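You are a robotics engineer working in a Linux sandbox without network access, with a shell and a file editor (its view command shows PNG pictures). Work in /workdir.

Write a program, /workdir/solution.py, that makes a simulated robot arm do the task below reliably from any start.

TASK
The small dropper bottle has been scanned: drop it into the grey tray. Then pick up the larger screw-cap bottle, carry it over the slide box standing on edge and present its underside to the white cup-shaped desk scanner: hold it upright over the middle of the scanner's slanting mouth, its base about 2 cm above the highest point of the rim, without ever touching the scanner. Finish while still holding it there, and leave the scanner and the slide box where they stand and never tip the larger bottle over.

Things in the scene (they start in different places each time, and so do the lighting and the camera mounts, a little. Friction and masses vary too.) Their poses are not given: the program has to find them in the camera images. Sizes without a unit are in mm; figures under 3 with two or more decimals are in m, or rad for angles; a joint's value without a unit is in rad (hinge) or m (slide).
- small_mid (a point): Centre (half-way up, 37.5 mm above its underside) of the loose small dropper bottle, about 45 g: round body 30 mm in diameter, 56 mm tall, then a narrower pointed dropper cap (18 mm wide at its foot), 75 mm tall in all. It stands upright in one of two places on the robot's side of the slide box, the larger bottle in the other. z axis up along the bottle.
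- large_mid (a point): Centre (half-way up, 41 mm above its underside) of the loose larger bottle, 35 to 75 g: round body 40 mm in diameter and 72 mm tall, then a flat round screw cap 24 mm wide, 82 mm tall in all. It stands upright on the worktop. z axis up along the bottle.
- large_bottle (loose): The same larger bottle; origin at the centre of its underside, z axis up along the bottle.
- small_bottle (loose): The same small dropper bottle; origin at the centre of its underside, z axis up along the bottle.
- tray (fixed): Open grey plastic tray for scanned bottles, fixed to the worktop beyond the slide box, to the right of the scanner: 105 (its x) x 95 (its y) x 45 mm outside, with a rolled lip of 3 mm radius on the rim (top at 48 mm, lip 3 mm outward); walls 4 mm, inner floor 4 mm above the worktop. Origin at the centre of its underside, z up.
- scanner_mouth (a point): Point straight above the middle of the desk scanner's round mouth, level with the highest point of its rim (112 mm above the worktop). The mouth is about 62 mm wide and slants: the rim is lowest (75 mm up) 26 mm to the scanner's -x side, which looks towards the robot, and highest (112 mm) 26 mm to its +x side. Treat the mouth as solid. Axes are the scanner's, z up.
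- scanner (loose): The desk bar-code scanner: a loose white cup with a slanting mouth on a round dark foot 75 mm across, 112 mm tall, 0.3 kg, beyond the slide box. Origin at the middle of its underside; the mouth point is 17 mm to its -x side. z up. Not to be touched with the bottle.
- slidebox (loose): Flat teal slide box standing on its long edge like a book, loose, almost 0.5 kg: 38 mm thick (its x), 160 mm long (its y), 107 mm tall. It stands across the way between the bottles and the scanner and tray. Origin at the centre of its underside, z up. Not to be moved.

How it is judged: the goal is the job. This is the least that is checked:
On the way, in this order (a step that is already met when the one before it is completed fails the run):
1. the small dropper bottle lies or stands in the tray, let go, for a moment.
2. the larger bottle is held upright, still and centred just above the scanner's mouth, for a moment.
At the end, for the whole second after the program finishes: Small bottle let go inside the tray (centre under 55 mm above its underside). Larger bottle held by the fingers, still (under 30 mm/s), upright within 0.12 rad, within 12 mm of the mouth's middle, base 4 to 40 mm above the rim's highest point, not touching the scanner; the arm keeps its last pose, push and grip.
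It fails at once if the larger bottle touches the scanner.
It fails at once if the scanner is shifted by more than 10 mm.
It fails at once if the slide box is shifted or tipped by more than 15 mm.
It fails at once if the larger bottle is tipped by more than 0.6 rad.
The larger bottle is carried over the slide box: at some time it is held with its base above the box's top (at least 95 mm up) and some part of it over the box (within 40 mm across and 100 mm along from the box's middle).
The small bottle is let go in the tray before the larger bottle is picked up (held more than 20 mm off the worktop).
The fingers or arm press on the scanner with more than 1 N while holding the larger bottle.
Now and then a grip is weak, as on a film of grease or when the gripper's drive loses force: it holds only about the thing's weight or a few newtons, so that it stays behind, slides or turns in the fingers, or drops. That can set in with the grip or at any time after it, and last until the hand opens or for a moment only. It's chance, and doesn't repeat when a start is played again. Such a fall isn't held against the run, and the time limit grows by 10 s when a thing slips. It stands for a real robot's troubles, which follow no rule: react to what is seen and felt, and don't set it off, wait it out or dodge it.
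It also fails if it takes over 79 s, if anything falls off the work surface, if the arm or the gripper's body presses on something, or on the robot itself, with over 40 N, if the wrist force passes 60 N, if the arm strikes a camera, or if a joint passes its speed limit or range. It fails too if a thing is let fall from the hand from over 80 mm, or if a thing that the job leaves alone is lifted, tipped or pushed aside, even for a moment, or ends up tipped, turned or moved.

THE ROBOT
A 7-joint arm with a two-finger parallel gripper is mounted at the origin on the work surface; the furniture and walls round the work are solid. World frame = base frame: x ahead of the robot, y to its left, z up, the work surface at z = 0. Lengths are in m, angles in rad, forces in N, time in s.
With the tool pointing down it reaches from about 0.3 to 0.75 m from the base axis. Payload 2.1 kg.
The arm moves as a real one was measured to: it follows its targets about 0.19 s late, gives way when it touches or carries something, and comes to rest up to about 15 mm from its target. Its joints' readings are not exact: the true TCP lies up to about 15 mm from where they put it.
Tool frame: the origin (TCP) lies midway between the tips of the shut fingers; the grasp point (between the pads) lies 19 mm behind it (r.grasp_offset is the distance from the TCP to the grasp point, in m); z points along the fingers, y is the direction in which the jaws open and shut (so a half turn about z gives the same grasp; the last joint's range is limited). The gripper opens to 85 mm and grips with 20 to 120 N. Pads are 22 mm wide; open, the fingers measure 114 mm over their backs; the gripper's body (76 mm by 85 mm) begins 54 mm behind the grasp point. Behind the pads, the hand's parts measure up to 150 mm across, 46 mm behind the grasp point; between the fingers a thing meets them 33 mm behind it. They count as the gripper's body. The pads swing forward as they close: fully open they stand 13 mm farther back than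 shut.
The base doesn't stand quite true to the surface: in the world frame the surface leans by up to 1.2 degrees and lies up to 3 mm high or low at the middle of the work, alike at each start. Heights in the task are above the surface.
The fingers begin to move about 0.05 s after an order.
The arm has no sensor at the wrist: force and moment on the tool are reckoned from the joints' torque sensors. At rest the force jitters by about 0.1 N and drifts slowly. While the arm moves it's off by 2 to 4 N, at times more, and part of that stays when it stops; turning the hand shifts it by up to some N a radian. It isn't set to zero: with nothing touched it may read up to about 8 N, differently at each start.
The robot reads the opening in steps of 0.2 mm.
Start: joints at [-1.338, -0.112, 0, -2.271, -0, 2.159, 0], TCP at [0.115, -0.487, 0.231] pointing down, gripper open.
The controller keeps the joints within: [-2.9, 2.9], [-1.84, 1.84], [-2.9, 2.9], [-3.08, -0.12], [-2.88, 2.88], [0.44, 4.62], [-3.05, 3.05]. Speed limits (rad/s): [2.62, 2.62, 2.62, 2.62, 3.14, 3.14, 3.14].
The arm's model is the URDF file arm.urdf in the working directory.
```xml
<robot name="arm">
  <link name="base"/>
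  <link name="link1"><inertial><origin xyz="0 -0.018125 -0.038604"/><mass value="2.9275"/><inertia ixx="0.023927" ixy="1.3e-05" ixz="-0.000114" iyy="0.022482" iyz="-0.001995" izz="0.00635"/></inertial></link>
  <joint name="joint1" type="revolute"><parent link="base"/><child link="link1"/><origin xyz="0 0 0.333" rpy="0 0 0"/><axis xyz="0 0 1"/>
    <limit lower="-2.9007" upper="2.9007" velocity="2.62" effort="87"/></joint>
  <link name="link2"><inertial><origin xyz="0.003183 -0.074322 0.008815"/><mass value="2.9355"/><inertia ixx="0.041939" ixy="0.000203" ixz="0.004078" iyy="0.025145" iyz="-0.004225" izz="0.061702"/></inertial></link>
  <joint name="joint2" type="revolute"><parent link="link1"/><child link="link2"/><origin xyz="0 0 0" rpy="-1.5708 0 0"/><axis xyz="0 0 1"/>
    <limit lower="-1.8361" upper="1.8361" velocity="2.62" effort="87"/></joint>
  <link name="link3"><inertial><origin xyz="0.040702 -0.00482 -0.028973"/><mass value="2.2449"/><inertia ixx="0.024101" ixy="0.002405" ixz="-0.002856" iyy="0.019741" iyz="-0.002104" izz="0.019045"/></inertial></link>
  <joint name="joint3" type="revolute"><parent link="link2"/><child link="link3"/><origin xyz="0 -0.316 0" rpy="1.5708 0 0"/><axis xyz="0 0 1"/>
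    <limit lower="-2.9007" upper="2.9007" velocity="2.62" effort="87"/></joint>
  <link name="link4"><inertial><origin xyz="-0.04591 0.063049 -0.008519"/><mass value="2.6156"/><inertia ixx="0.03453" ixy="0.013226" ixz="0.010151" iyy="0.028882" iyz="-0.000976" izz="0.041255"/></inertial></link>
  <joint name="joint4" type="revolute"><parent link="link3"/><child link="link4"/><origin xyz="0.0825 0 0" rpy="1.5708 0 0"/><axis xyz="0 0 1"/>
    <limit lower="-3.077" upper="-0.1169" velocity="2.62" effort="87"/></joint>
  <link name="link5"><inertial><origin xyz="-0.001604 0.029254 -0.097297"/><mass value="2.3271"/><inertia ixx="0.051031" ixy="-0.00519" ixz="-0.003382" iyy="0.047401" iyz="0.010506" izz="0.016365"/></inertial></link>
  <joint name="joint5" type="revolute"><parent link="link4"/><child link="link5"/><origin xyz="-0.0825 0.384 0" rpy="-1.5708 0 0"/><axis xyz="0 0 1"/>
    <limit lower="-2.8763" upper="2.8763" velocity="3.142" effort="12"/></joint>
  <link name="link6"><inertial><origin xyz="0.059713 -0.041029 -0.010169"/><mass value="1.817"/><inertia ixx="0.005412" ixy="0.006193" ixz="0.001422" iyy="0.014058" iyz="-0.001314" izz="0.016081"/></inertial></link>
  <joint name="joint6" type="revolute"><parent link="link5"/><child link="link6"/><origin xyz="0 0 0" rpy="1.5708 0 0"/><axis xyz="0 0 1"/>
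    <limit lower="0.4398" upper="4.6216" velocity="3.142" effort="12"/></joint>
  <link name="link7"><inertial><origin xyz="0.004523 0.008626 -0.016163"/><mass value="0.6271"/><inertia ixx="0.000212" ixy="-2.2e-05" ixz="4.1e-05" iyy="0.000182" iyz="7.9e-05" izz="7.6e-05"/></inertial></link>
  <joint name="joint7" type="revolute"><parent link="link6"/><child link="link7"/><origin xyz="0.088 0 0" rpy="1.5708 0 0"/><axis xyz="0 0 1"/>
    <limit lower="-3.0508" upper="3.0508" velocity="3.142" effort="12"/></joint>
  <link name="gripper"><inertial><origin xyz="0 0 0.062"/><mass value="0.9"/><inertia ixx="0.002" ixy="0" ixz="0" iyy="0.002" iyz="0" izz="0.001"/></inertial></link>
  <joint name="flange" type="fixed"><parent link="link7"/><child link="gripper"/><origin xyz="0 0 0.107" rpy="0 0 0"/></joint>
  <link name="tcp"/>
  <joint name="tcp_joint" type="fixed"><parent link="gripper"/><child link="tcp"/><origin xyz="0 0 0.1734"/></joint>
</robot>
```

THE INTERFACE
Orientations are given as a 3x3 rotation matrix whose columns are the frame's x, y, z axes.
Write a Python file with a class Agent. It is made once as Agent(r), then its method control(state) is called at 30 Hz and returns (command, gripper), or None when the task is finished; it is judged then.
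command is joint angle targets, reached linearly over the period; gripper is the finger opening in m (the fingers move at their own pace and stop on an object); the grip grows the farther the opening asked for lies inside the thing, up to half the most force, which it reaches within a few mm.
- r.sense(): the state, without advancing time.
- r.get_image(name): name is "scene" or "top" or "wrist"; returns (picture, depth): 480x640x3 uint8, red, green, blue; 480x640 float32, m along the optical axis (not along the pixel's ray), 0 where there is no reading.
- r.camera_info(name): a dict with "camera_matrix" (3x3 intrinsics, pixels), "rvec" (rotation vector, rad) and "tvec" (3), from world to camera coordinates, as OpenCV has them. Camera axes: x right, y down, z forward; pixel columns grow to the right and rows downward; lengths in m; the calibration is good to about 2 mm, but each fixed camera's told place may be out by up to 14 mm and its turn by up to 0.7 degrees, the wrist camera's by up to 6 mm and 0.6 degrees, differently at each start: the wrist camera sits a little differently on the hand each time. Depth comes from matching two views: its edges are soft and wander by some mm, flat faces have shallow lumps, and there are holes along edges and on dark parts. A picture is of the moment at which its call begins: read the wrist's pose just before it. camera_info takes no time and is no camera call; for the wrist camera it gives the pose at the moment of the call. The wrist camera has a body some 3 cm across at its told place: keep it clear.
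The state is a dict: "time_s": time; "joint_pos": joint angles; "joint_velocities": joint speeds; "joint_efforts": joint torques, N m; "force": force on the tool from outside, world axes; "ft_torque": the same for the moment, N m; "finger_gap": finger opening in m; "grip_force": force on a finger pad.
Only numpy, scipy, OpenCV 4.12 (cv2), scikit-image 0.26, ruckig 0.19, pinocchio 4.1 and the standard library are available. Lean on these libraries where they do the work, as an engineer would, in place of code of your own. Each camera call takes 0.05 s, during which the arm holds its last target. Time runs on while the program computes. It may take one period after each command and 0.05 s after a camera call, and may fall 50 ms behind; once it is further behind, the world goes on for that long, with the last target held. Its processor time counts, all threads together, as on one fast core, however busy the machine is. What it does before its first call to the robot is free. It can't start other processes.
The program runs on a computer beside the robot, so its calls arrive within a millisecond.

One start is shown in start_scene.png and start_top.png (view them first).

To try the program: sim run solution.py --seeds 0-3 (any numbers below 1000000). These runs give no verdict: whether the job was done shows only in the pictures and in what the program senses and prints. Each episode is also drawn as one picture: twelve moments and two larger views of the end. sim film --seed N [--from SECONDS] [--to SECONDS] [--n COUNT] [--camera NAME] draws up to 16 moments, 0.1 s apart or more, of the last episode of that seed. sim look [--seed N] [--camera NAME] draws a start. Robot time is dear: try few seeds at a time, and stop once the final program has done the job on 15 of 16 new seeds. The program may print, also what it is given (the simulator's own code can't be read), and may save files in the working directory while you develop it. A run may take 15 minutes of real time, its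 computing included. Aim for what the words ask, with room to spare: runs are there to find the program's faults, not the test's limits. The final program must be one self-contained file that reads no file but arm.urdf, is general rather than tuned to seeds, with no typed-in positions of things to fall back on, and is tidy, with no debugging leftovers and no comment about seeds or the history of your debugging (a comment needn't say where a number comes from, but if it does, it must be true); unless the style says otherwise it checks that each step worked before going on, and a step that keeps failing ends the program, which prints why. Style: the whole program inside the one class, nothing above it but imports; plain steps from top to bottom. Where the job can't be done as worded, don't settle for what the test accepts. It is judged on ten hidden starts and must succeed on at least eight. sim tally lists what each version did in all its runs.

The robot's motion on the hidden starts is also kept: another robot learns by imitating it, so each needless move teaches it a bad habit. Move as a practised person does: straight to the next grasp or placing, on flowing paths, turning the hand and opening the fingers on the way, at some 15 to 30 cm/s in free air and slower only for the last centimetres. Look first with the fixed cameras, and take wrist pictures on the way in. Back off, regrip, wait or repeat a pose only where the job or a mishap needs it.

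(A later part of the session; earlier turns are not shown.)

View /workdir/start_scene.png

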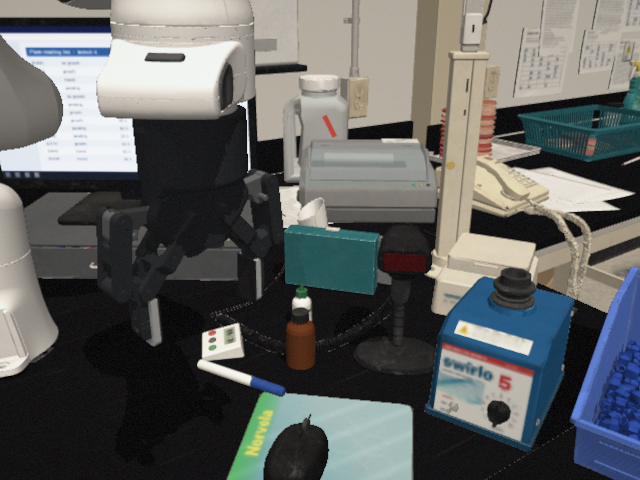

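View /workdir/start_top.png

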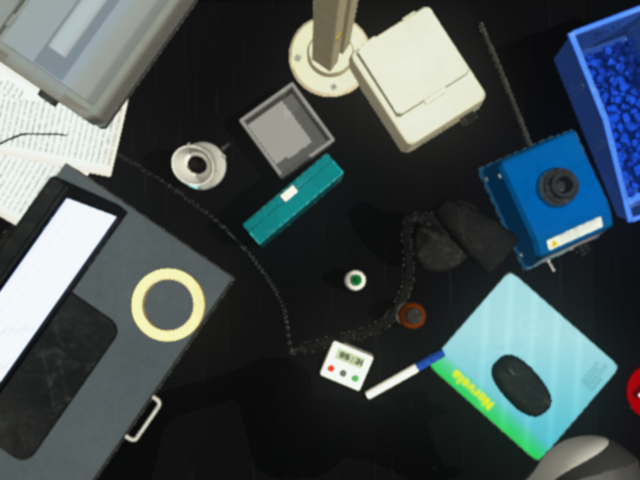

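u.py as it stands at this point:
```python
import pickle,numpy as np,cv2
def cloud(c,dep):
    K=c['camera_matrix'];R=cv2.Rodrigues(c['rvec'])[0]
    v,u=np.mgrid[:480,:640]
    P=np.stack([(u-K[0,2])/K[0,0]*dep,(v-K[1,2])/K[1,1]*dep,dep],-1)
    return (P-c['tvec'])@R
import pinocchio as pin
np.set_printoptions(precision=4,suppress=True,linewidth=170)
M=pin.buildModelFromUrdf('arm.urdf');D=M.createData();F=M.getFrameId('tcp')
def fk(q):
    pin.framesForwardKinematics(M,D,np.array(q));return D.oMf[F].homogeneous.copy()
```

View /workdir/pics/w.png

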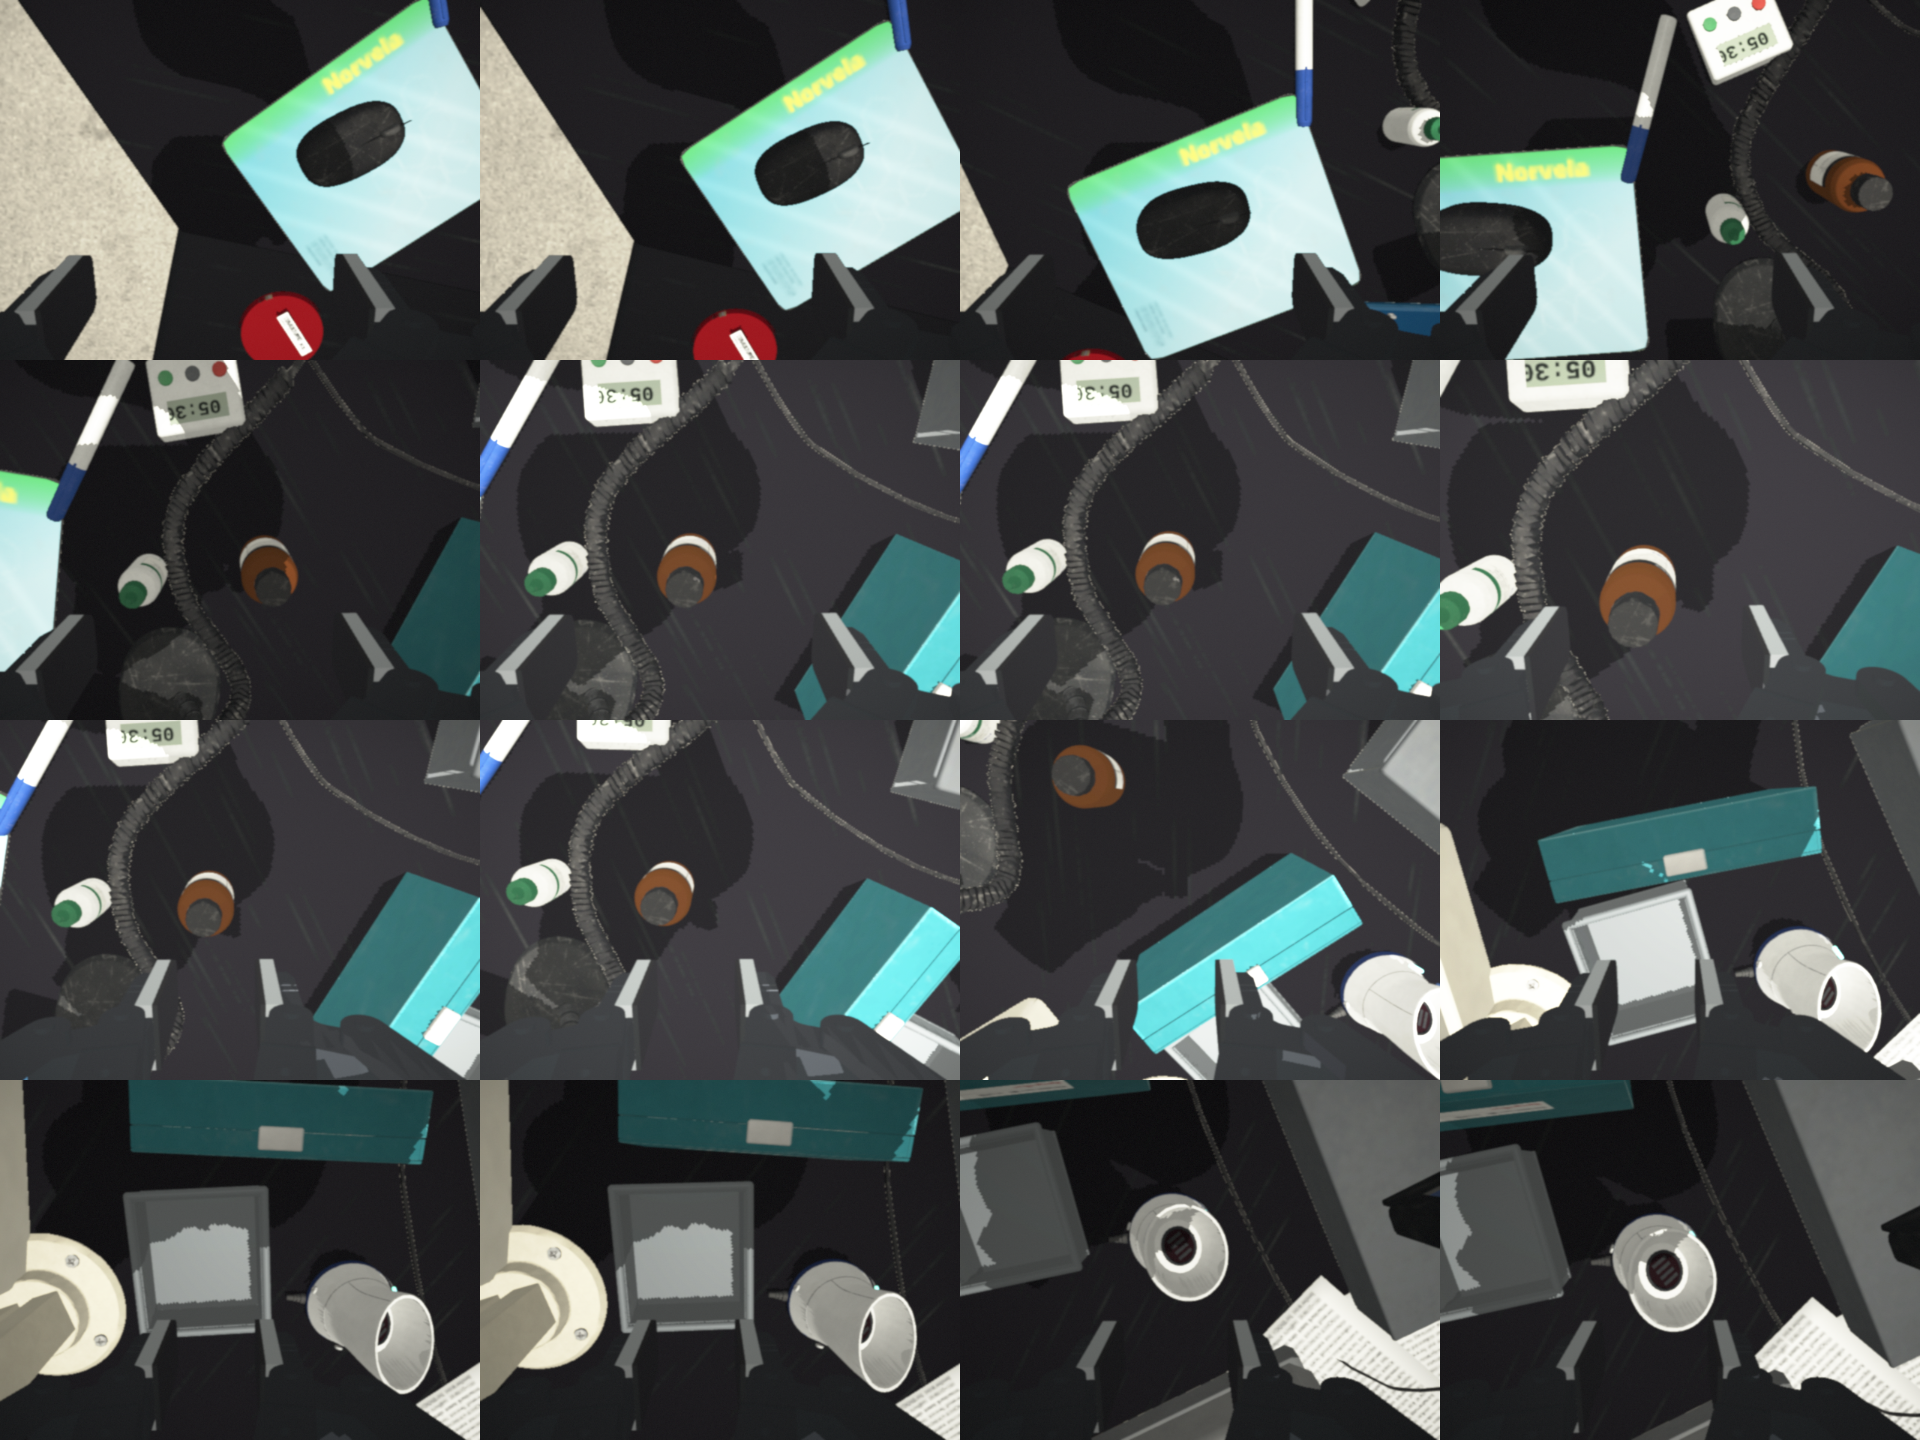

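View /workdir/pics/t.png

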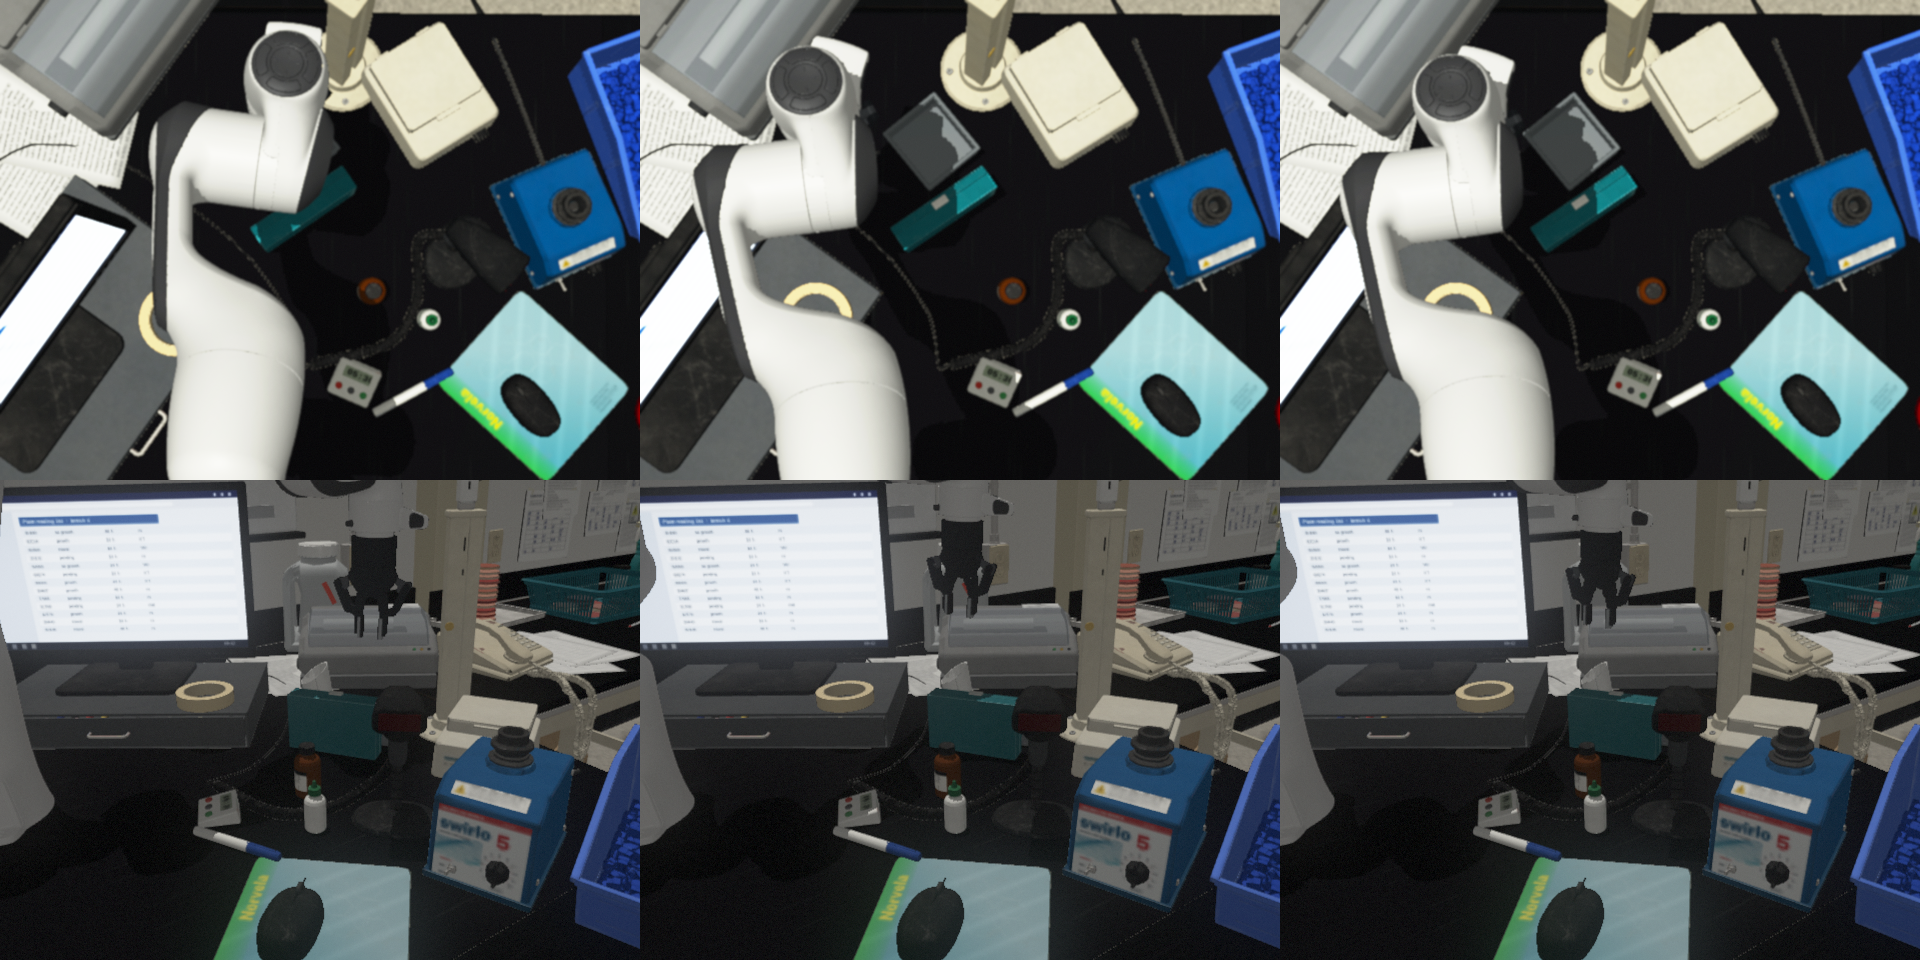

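```bash
cd /workdir; cat > v6.py <<'E'
from u import *
log,ims=pickle.load(open('data/ex.pkl','rb'))
t=np.array([s['time_s'] for s,q in log]);Q=np.array([s['joint_pos'] for s,q in log]);V=np.array([s['joint_velocities'] for s,q in log]);C=np.array([q for s,q in log])
for j in range(7):
    e=C[:,j]-Q[:,j];m=abs(V[:,j])>.02;a=np.gradient(V[:,j],t)
    A=np.c_[V[m,j],np.sign(V[m,j]),a[m],np.ones(m.sum())];x=np.linalg.lstsq(A,e[m],rcond=None)[0];print(j,x,np.std(A@x-e[m]))
n,st,c,im,dep=[i for i in ims if i[0]=='top'][-1];fk(st['joint_pos']);print(st['joint_pos'])
P=cloud(c,dep)[dep>0];P=P[P[:,2]>.42]
L=D.oMi[5].homogeneous;Pl=(P-L[:3,3])@L[:3,:3];print(L)
for z in np.arange(-.3,.08,.04):
    m=(abs(Pl[:,2]-z)<.02)&(abs(Pl[:,0])<.07)&(abs(Pl[:,1])<.2)
    if m.sum():print(round(z,2),np.percentile(Pl[m,1],[1,99]),np.percentile(Pl[m,0],[1,99]))
for k in range(6):
  d=pickle.load(open(f'data/cap{k}.pkl','rb'))
  for n in('top','scene'):
    P=cloud(d[n][0],d[n][2])[d[n][2]>0];P=P[(P[:,2]>.35)&(P[:,0]>.35)&(P[:,0]<.53)&(P[:,1]>.08)&(P[:,1]<.25)]
    print(k,n,np.percentile(P[:,2],[90,99]),np.median(P[P[:,1]<np.percentile(P[:,1],2)],0))
im=[i for i in ims if i[0]=='scene'][-1][3]
cv2.imwrite('pics/a.png',cv2.resize((im[:240,180:500,::-1]/255)**.6*255,None,fx=3,fy=3))
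o=[]
for k in (6,7,11,12,14):
    n,st,c,im,dep=[i for i in ims if i[0]=='wrist'][k];P=cloud(c,dep)
    z=cv2.applyColorMap(np.clip((P[...,2]+.02)/.14*255,0,255).astype('u1'),cv2.COLORMAP_TURBO);z[dep==0]=0;o.append(z)
cv2.imwrite('pics/b.png',np.vstack([np.hstack(o[:3]),np.hstack(o[3:]+[o[0]*0])]))
E
python v6.py
```

View /workdir/pics/b.png

```text
0 [ 0.2097  0.0156  0.0156 -0.0075] 0.008725186555129003
1 [ 0.253   0.02    0.0337 -0.0028] 0.013457522669243698
2 [0.2164 0.0094 0.0203 0.0094] 0.010200976952227974
3 [0.299  0.0114 0.0264 0.0013] 0.015829516577706038
4 [ 0.1862  0.0146  0.0146 -0.0146] 0.003511086596375435
5 [ 0.1927  0.0255  0.0209 -0.005 ] 0.010536565280485475
6 [ 0.2278  0.0211  0.0107 -0.0023] 0.017284997908862187
[-0.4938  0.2243  0.5793 -2.006  -0.1285  2.1819 -0.3527]
[[-0.5755 -0.1484  0.8042  0.5   ]
 [-0.0719  0.9888  0.131   0.0203]
 [-0.8146  0.0175 -0.5798  0.4696]
 [ 0.      0.      0.      1.    ]]
-0.3 [-0.0476  0.0479] [-0.0613 -0.0112]
-0.26 [-0.0468  0.0521] [-0.0629 -0.0098]
-0.22 [-0.0448  0.0735] [-0.0615 -0.0039]
-0.18 [-0.0356  0.09  ] [-0.0573  0.0074]
-0.14 [0.0125 0.1   ] [-0.0459  0.0036]
-0.1 [0.0724 0.1094] [-0.0407  0.0343]
-0.06 [-0.0087  0.1141] [-0.0407  0.007 ]
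-0.02 [-0.0445  0.1945] [-0.0659  0.0563]
0.02 [-0.051   0.1886] [-0.0692  0.0522]
0.06 [-0.0509  0.1549] [-0.0695  0.0264]
0 top [0.4481 0.451 ] [0.4916 0.1513 0.3776]
0 scene [0.4235 0.4375] [0.4388 0.1205 0.3922]
1 top [0.4421 0.4452] [0.4853 0.1379 0.375 ]
1 scene [0.4083 0.4257] [0.4368 0.1195 0.3846]
2 top [0.4401 0.4427] [0.4951 0.15   0.3928]
2 scene [0.4437 0.4535] [0.4502 0.1058 0.3983]
3 top [0.4378 0.4408] [0.4728 0.1592 0.3709]
3 scene [0.4295 0.437 ] [0.4425 0.1163 0.3835]
4 top [0.4325 0.4353] [0.4848 0.148  0.3751]
4 scene [0.4166 0.462 ] [0.456  0.1034 0.3933]
5 top [0.4285 0.4314] [0.4782 0.1497 0.387 ]
5 scene [0.4238 0.4287] [0.4305 0.1176 0.3855]
[ WARN:0@0.330] global loadsave.cpp:1063 imwrite_ Unsupported depth image for selected encoder is fallbacked to CV_8U.
```

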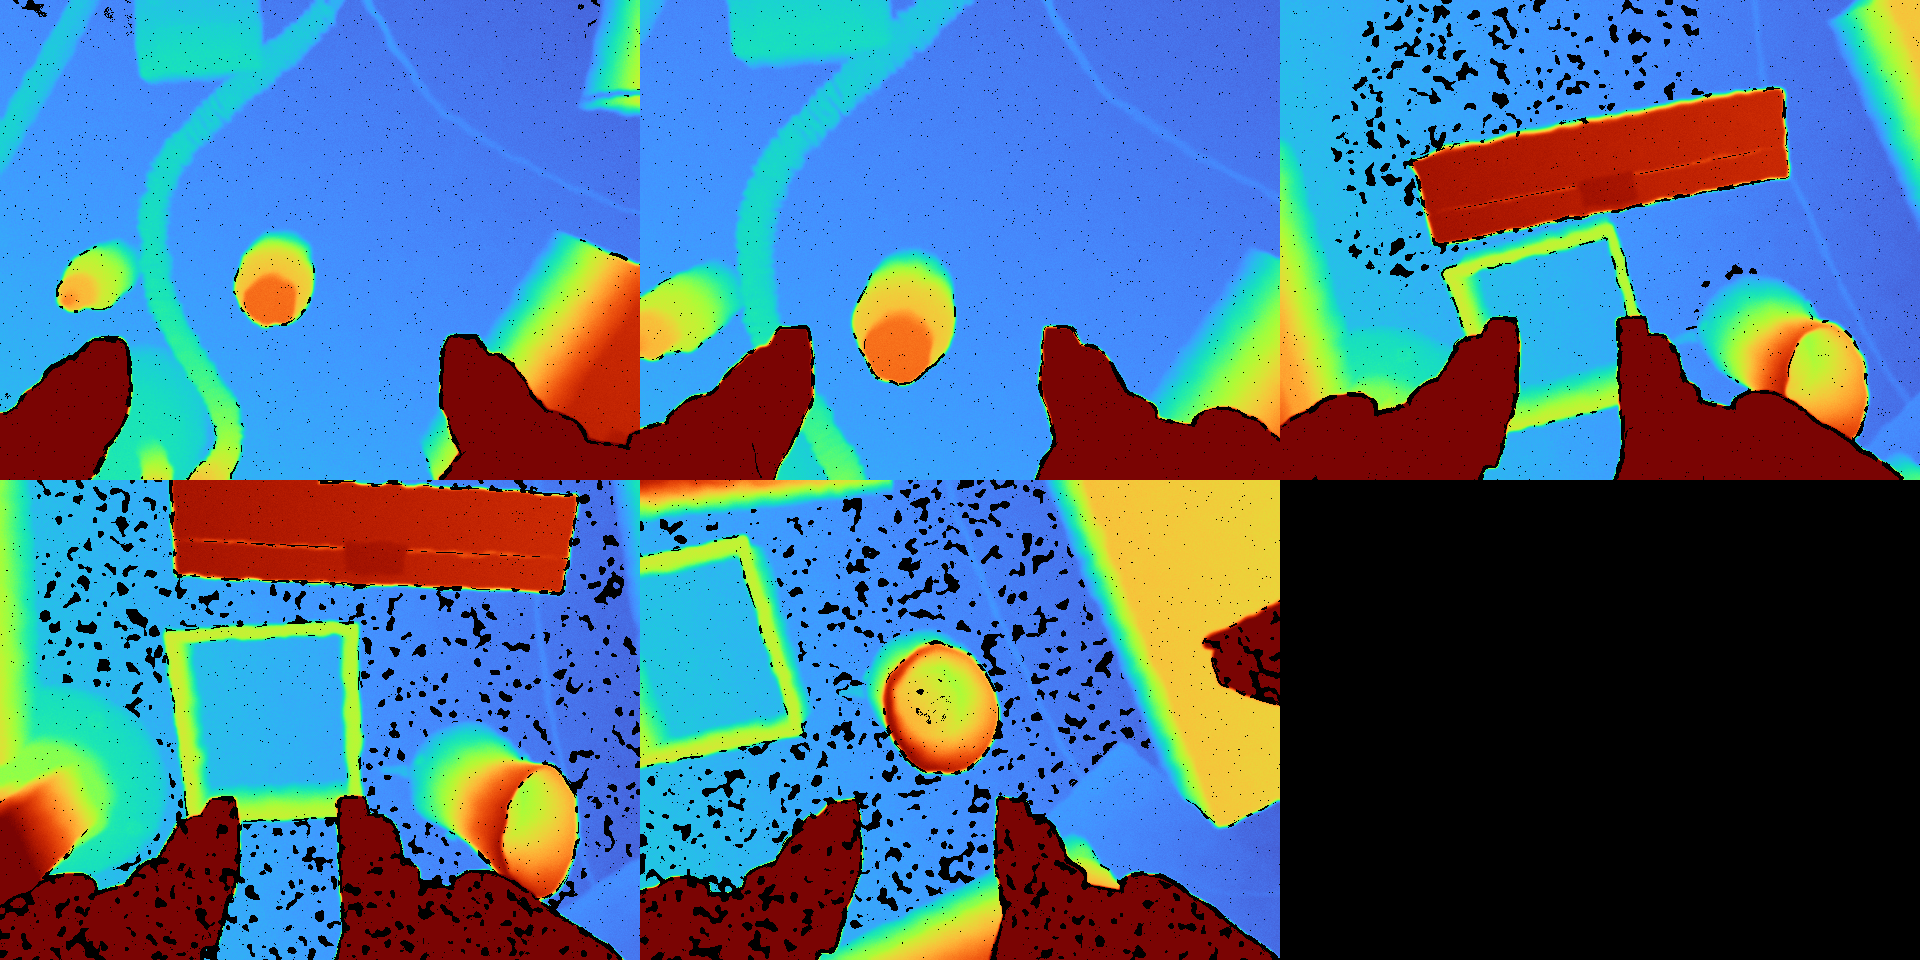

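```bash
cd /workdir; cat > v7.py <<'E'
from u import *
log,ims=pickle.load(open('data/ex.pkl','rb'))
W=[i for i in ims if i[0]=='wrist']
def prep(k):
    n,st,c,im,dep=W[k];P=cloud(c,dep);hsv=cv2.cvtColor(im,cv2.COLOR_RGB2HSV)
    g=cv2.dilate(dep,np.ones((3,3)))-cv2.erode(np.where(dep>0,dep,9).astype('f4'),np.ones((3,3)))
    Q=P[(dep>0)&(hsv[...,2]<80)&(abs(P[...,2])<.04)][::20];A=np.c_[Q[:,:2],np.ones(len(Q))];m=np.ones(len(Q),bool)
    for t in(.02,.01,.005,.003,.002):
        pl=np.linalg.lstsq(A[m],Q[m,2],rcond=None)[0];m=abs(A@pl-Q[:,2])<t
    n=np.r_[-pl[:2],1];n/=np.linalg.norm(n)
    H=(P[...,2]-P[...,:2]@pl[:2]-pl[2]);Fo=P-H[...,None]*n
    ok=(dep>0)&(g<.006)
    return Fo[ok],H[ok],im[ok],pl
o=[]
def plot(x,y,col):
    a=np.zeros((480,480,3),'u1')+60;i=(470-y*4000).astype(int);j=(240+x*4000).astype(int);ok=(i>=0)&(i<480)&(j>=0)&(j<480)
    for v in range(0,480,40):a[:,v]=90;a[470-v]=90
    a[i[ok],j[ok]]=col[ok][:,::-1];o.append(a)
for k in range(3,11):
    Fo,H,col,pl=prep(k);s=f'{k} {pl} '
    for c0,h0 in(((.41,-.19),.079),((.365,-.28),.06)):
        m=(np.linalg.norm(Fo[:,:2]-c0,axis=1)<.04)&(H>h0)&(H<.09)
        if m.sum()<10:continue
        c=(np.percentile(Fo[m],2,axis=0)+np.percentile(Fo[m],98,axis=0))/2;s+=str(c)
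        if k==6:
            r=np.linalg.norm(Fo[:,:2]-c[:2],axis=1);m=r<.04;plot(r[m],H[m],col[m])
    print(s)
for k in range(11,16):
    Fo,H,col,pl=prep(k);m=(np.linalg.norm(Fo[:,:2]-(.59,.04),axis=1)<.07)&(H>.005)&(H<.125);print(k,pl,np.percentile(H[m],[99,99.9]))
    if k in(12,14,15):
        c=Fo[m&(H>.07)].mean(0);print(c)
        plot(-(Fo[m,1]-c[1]),H[m],col[m]);m&=H>.068
        plot(-(Fo[m,1]-c[1]),Fo[m,0]-c[0]+.06,cv2.applyColorMap(np.clip((H[m]-.065)/.05*255,0,255).astype('u1'),cv2.COLORMAP_TURBO)[:,0,::-1])
cv2.imwrite('pics/a.png',np.vstack([np.hstack(o[:4]),np.hstack(o[4:8])]))
E
python v7.py
```

View /workdir/pics/a.png

```text
3 [ 0.0134 -0.0391 -0.0105] [ 0.4028 -0.213   0.0031][ 0.3608 -0.2989  0.006 ]
4 [ 0.0198 -0.0387 -0.0105] [ 0.407  -0.2111  0.0057][ 0.3675 -0.2967  0.0082]
5 [ 0.0221 -0.0382 -0.0106] [ 0.4097 -0.2098  0.0064][ 0.3691 -0.2961  0.0088]
6 [ 0.0224 -0.0381 -0.0107] [ 0.4096 -0.21    0.0064][ 0.3689 -0.2954  0.0088]
7 [ 0.023 -0.037 -0.011] [ 0.4101 -0.2079  0.006 ][ 0.3698 -0.2931  0.0083]
8 [ 0.0219 -0.0388 -0.0106] [ 0.4094 -0.211   0.0065][ 0.369  -0.2968  0.0089]
9 [ 0.0236 -0.0388 -0.011 ] [ 0.4103 -0.2106  0.0068][ 0.3693 -0.2957  0.0092]
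10 [ 0.0287 -0.0385 -0.0127] [ 0.413  -0.2107  0.0072]
11 [ 0.0334 -0.038  -0.015 ] [0.1005 0.1045]
12 [ 0.0354 -0.0378 -0.0163] [0.107  0.1105]
[0.5919 0.0398 0.003 ]
13 [ 0.0357 -0.0378 -0.0166] [0.1086 0.1109]
14 [ 0.0384 -0.0405 -0.0155] [0.1085 0.1099]
[0.5999 0.0537 0.0052]
15 [ 0.039  -0.0401 -0.016 ] [0.1087 0.1104]
[0.6013 0.0533 0.0051]
```

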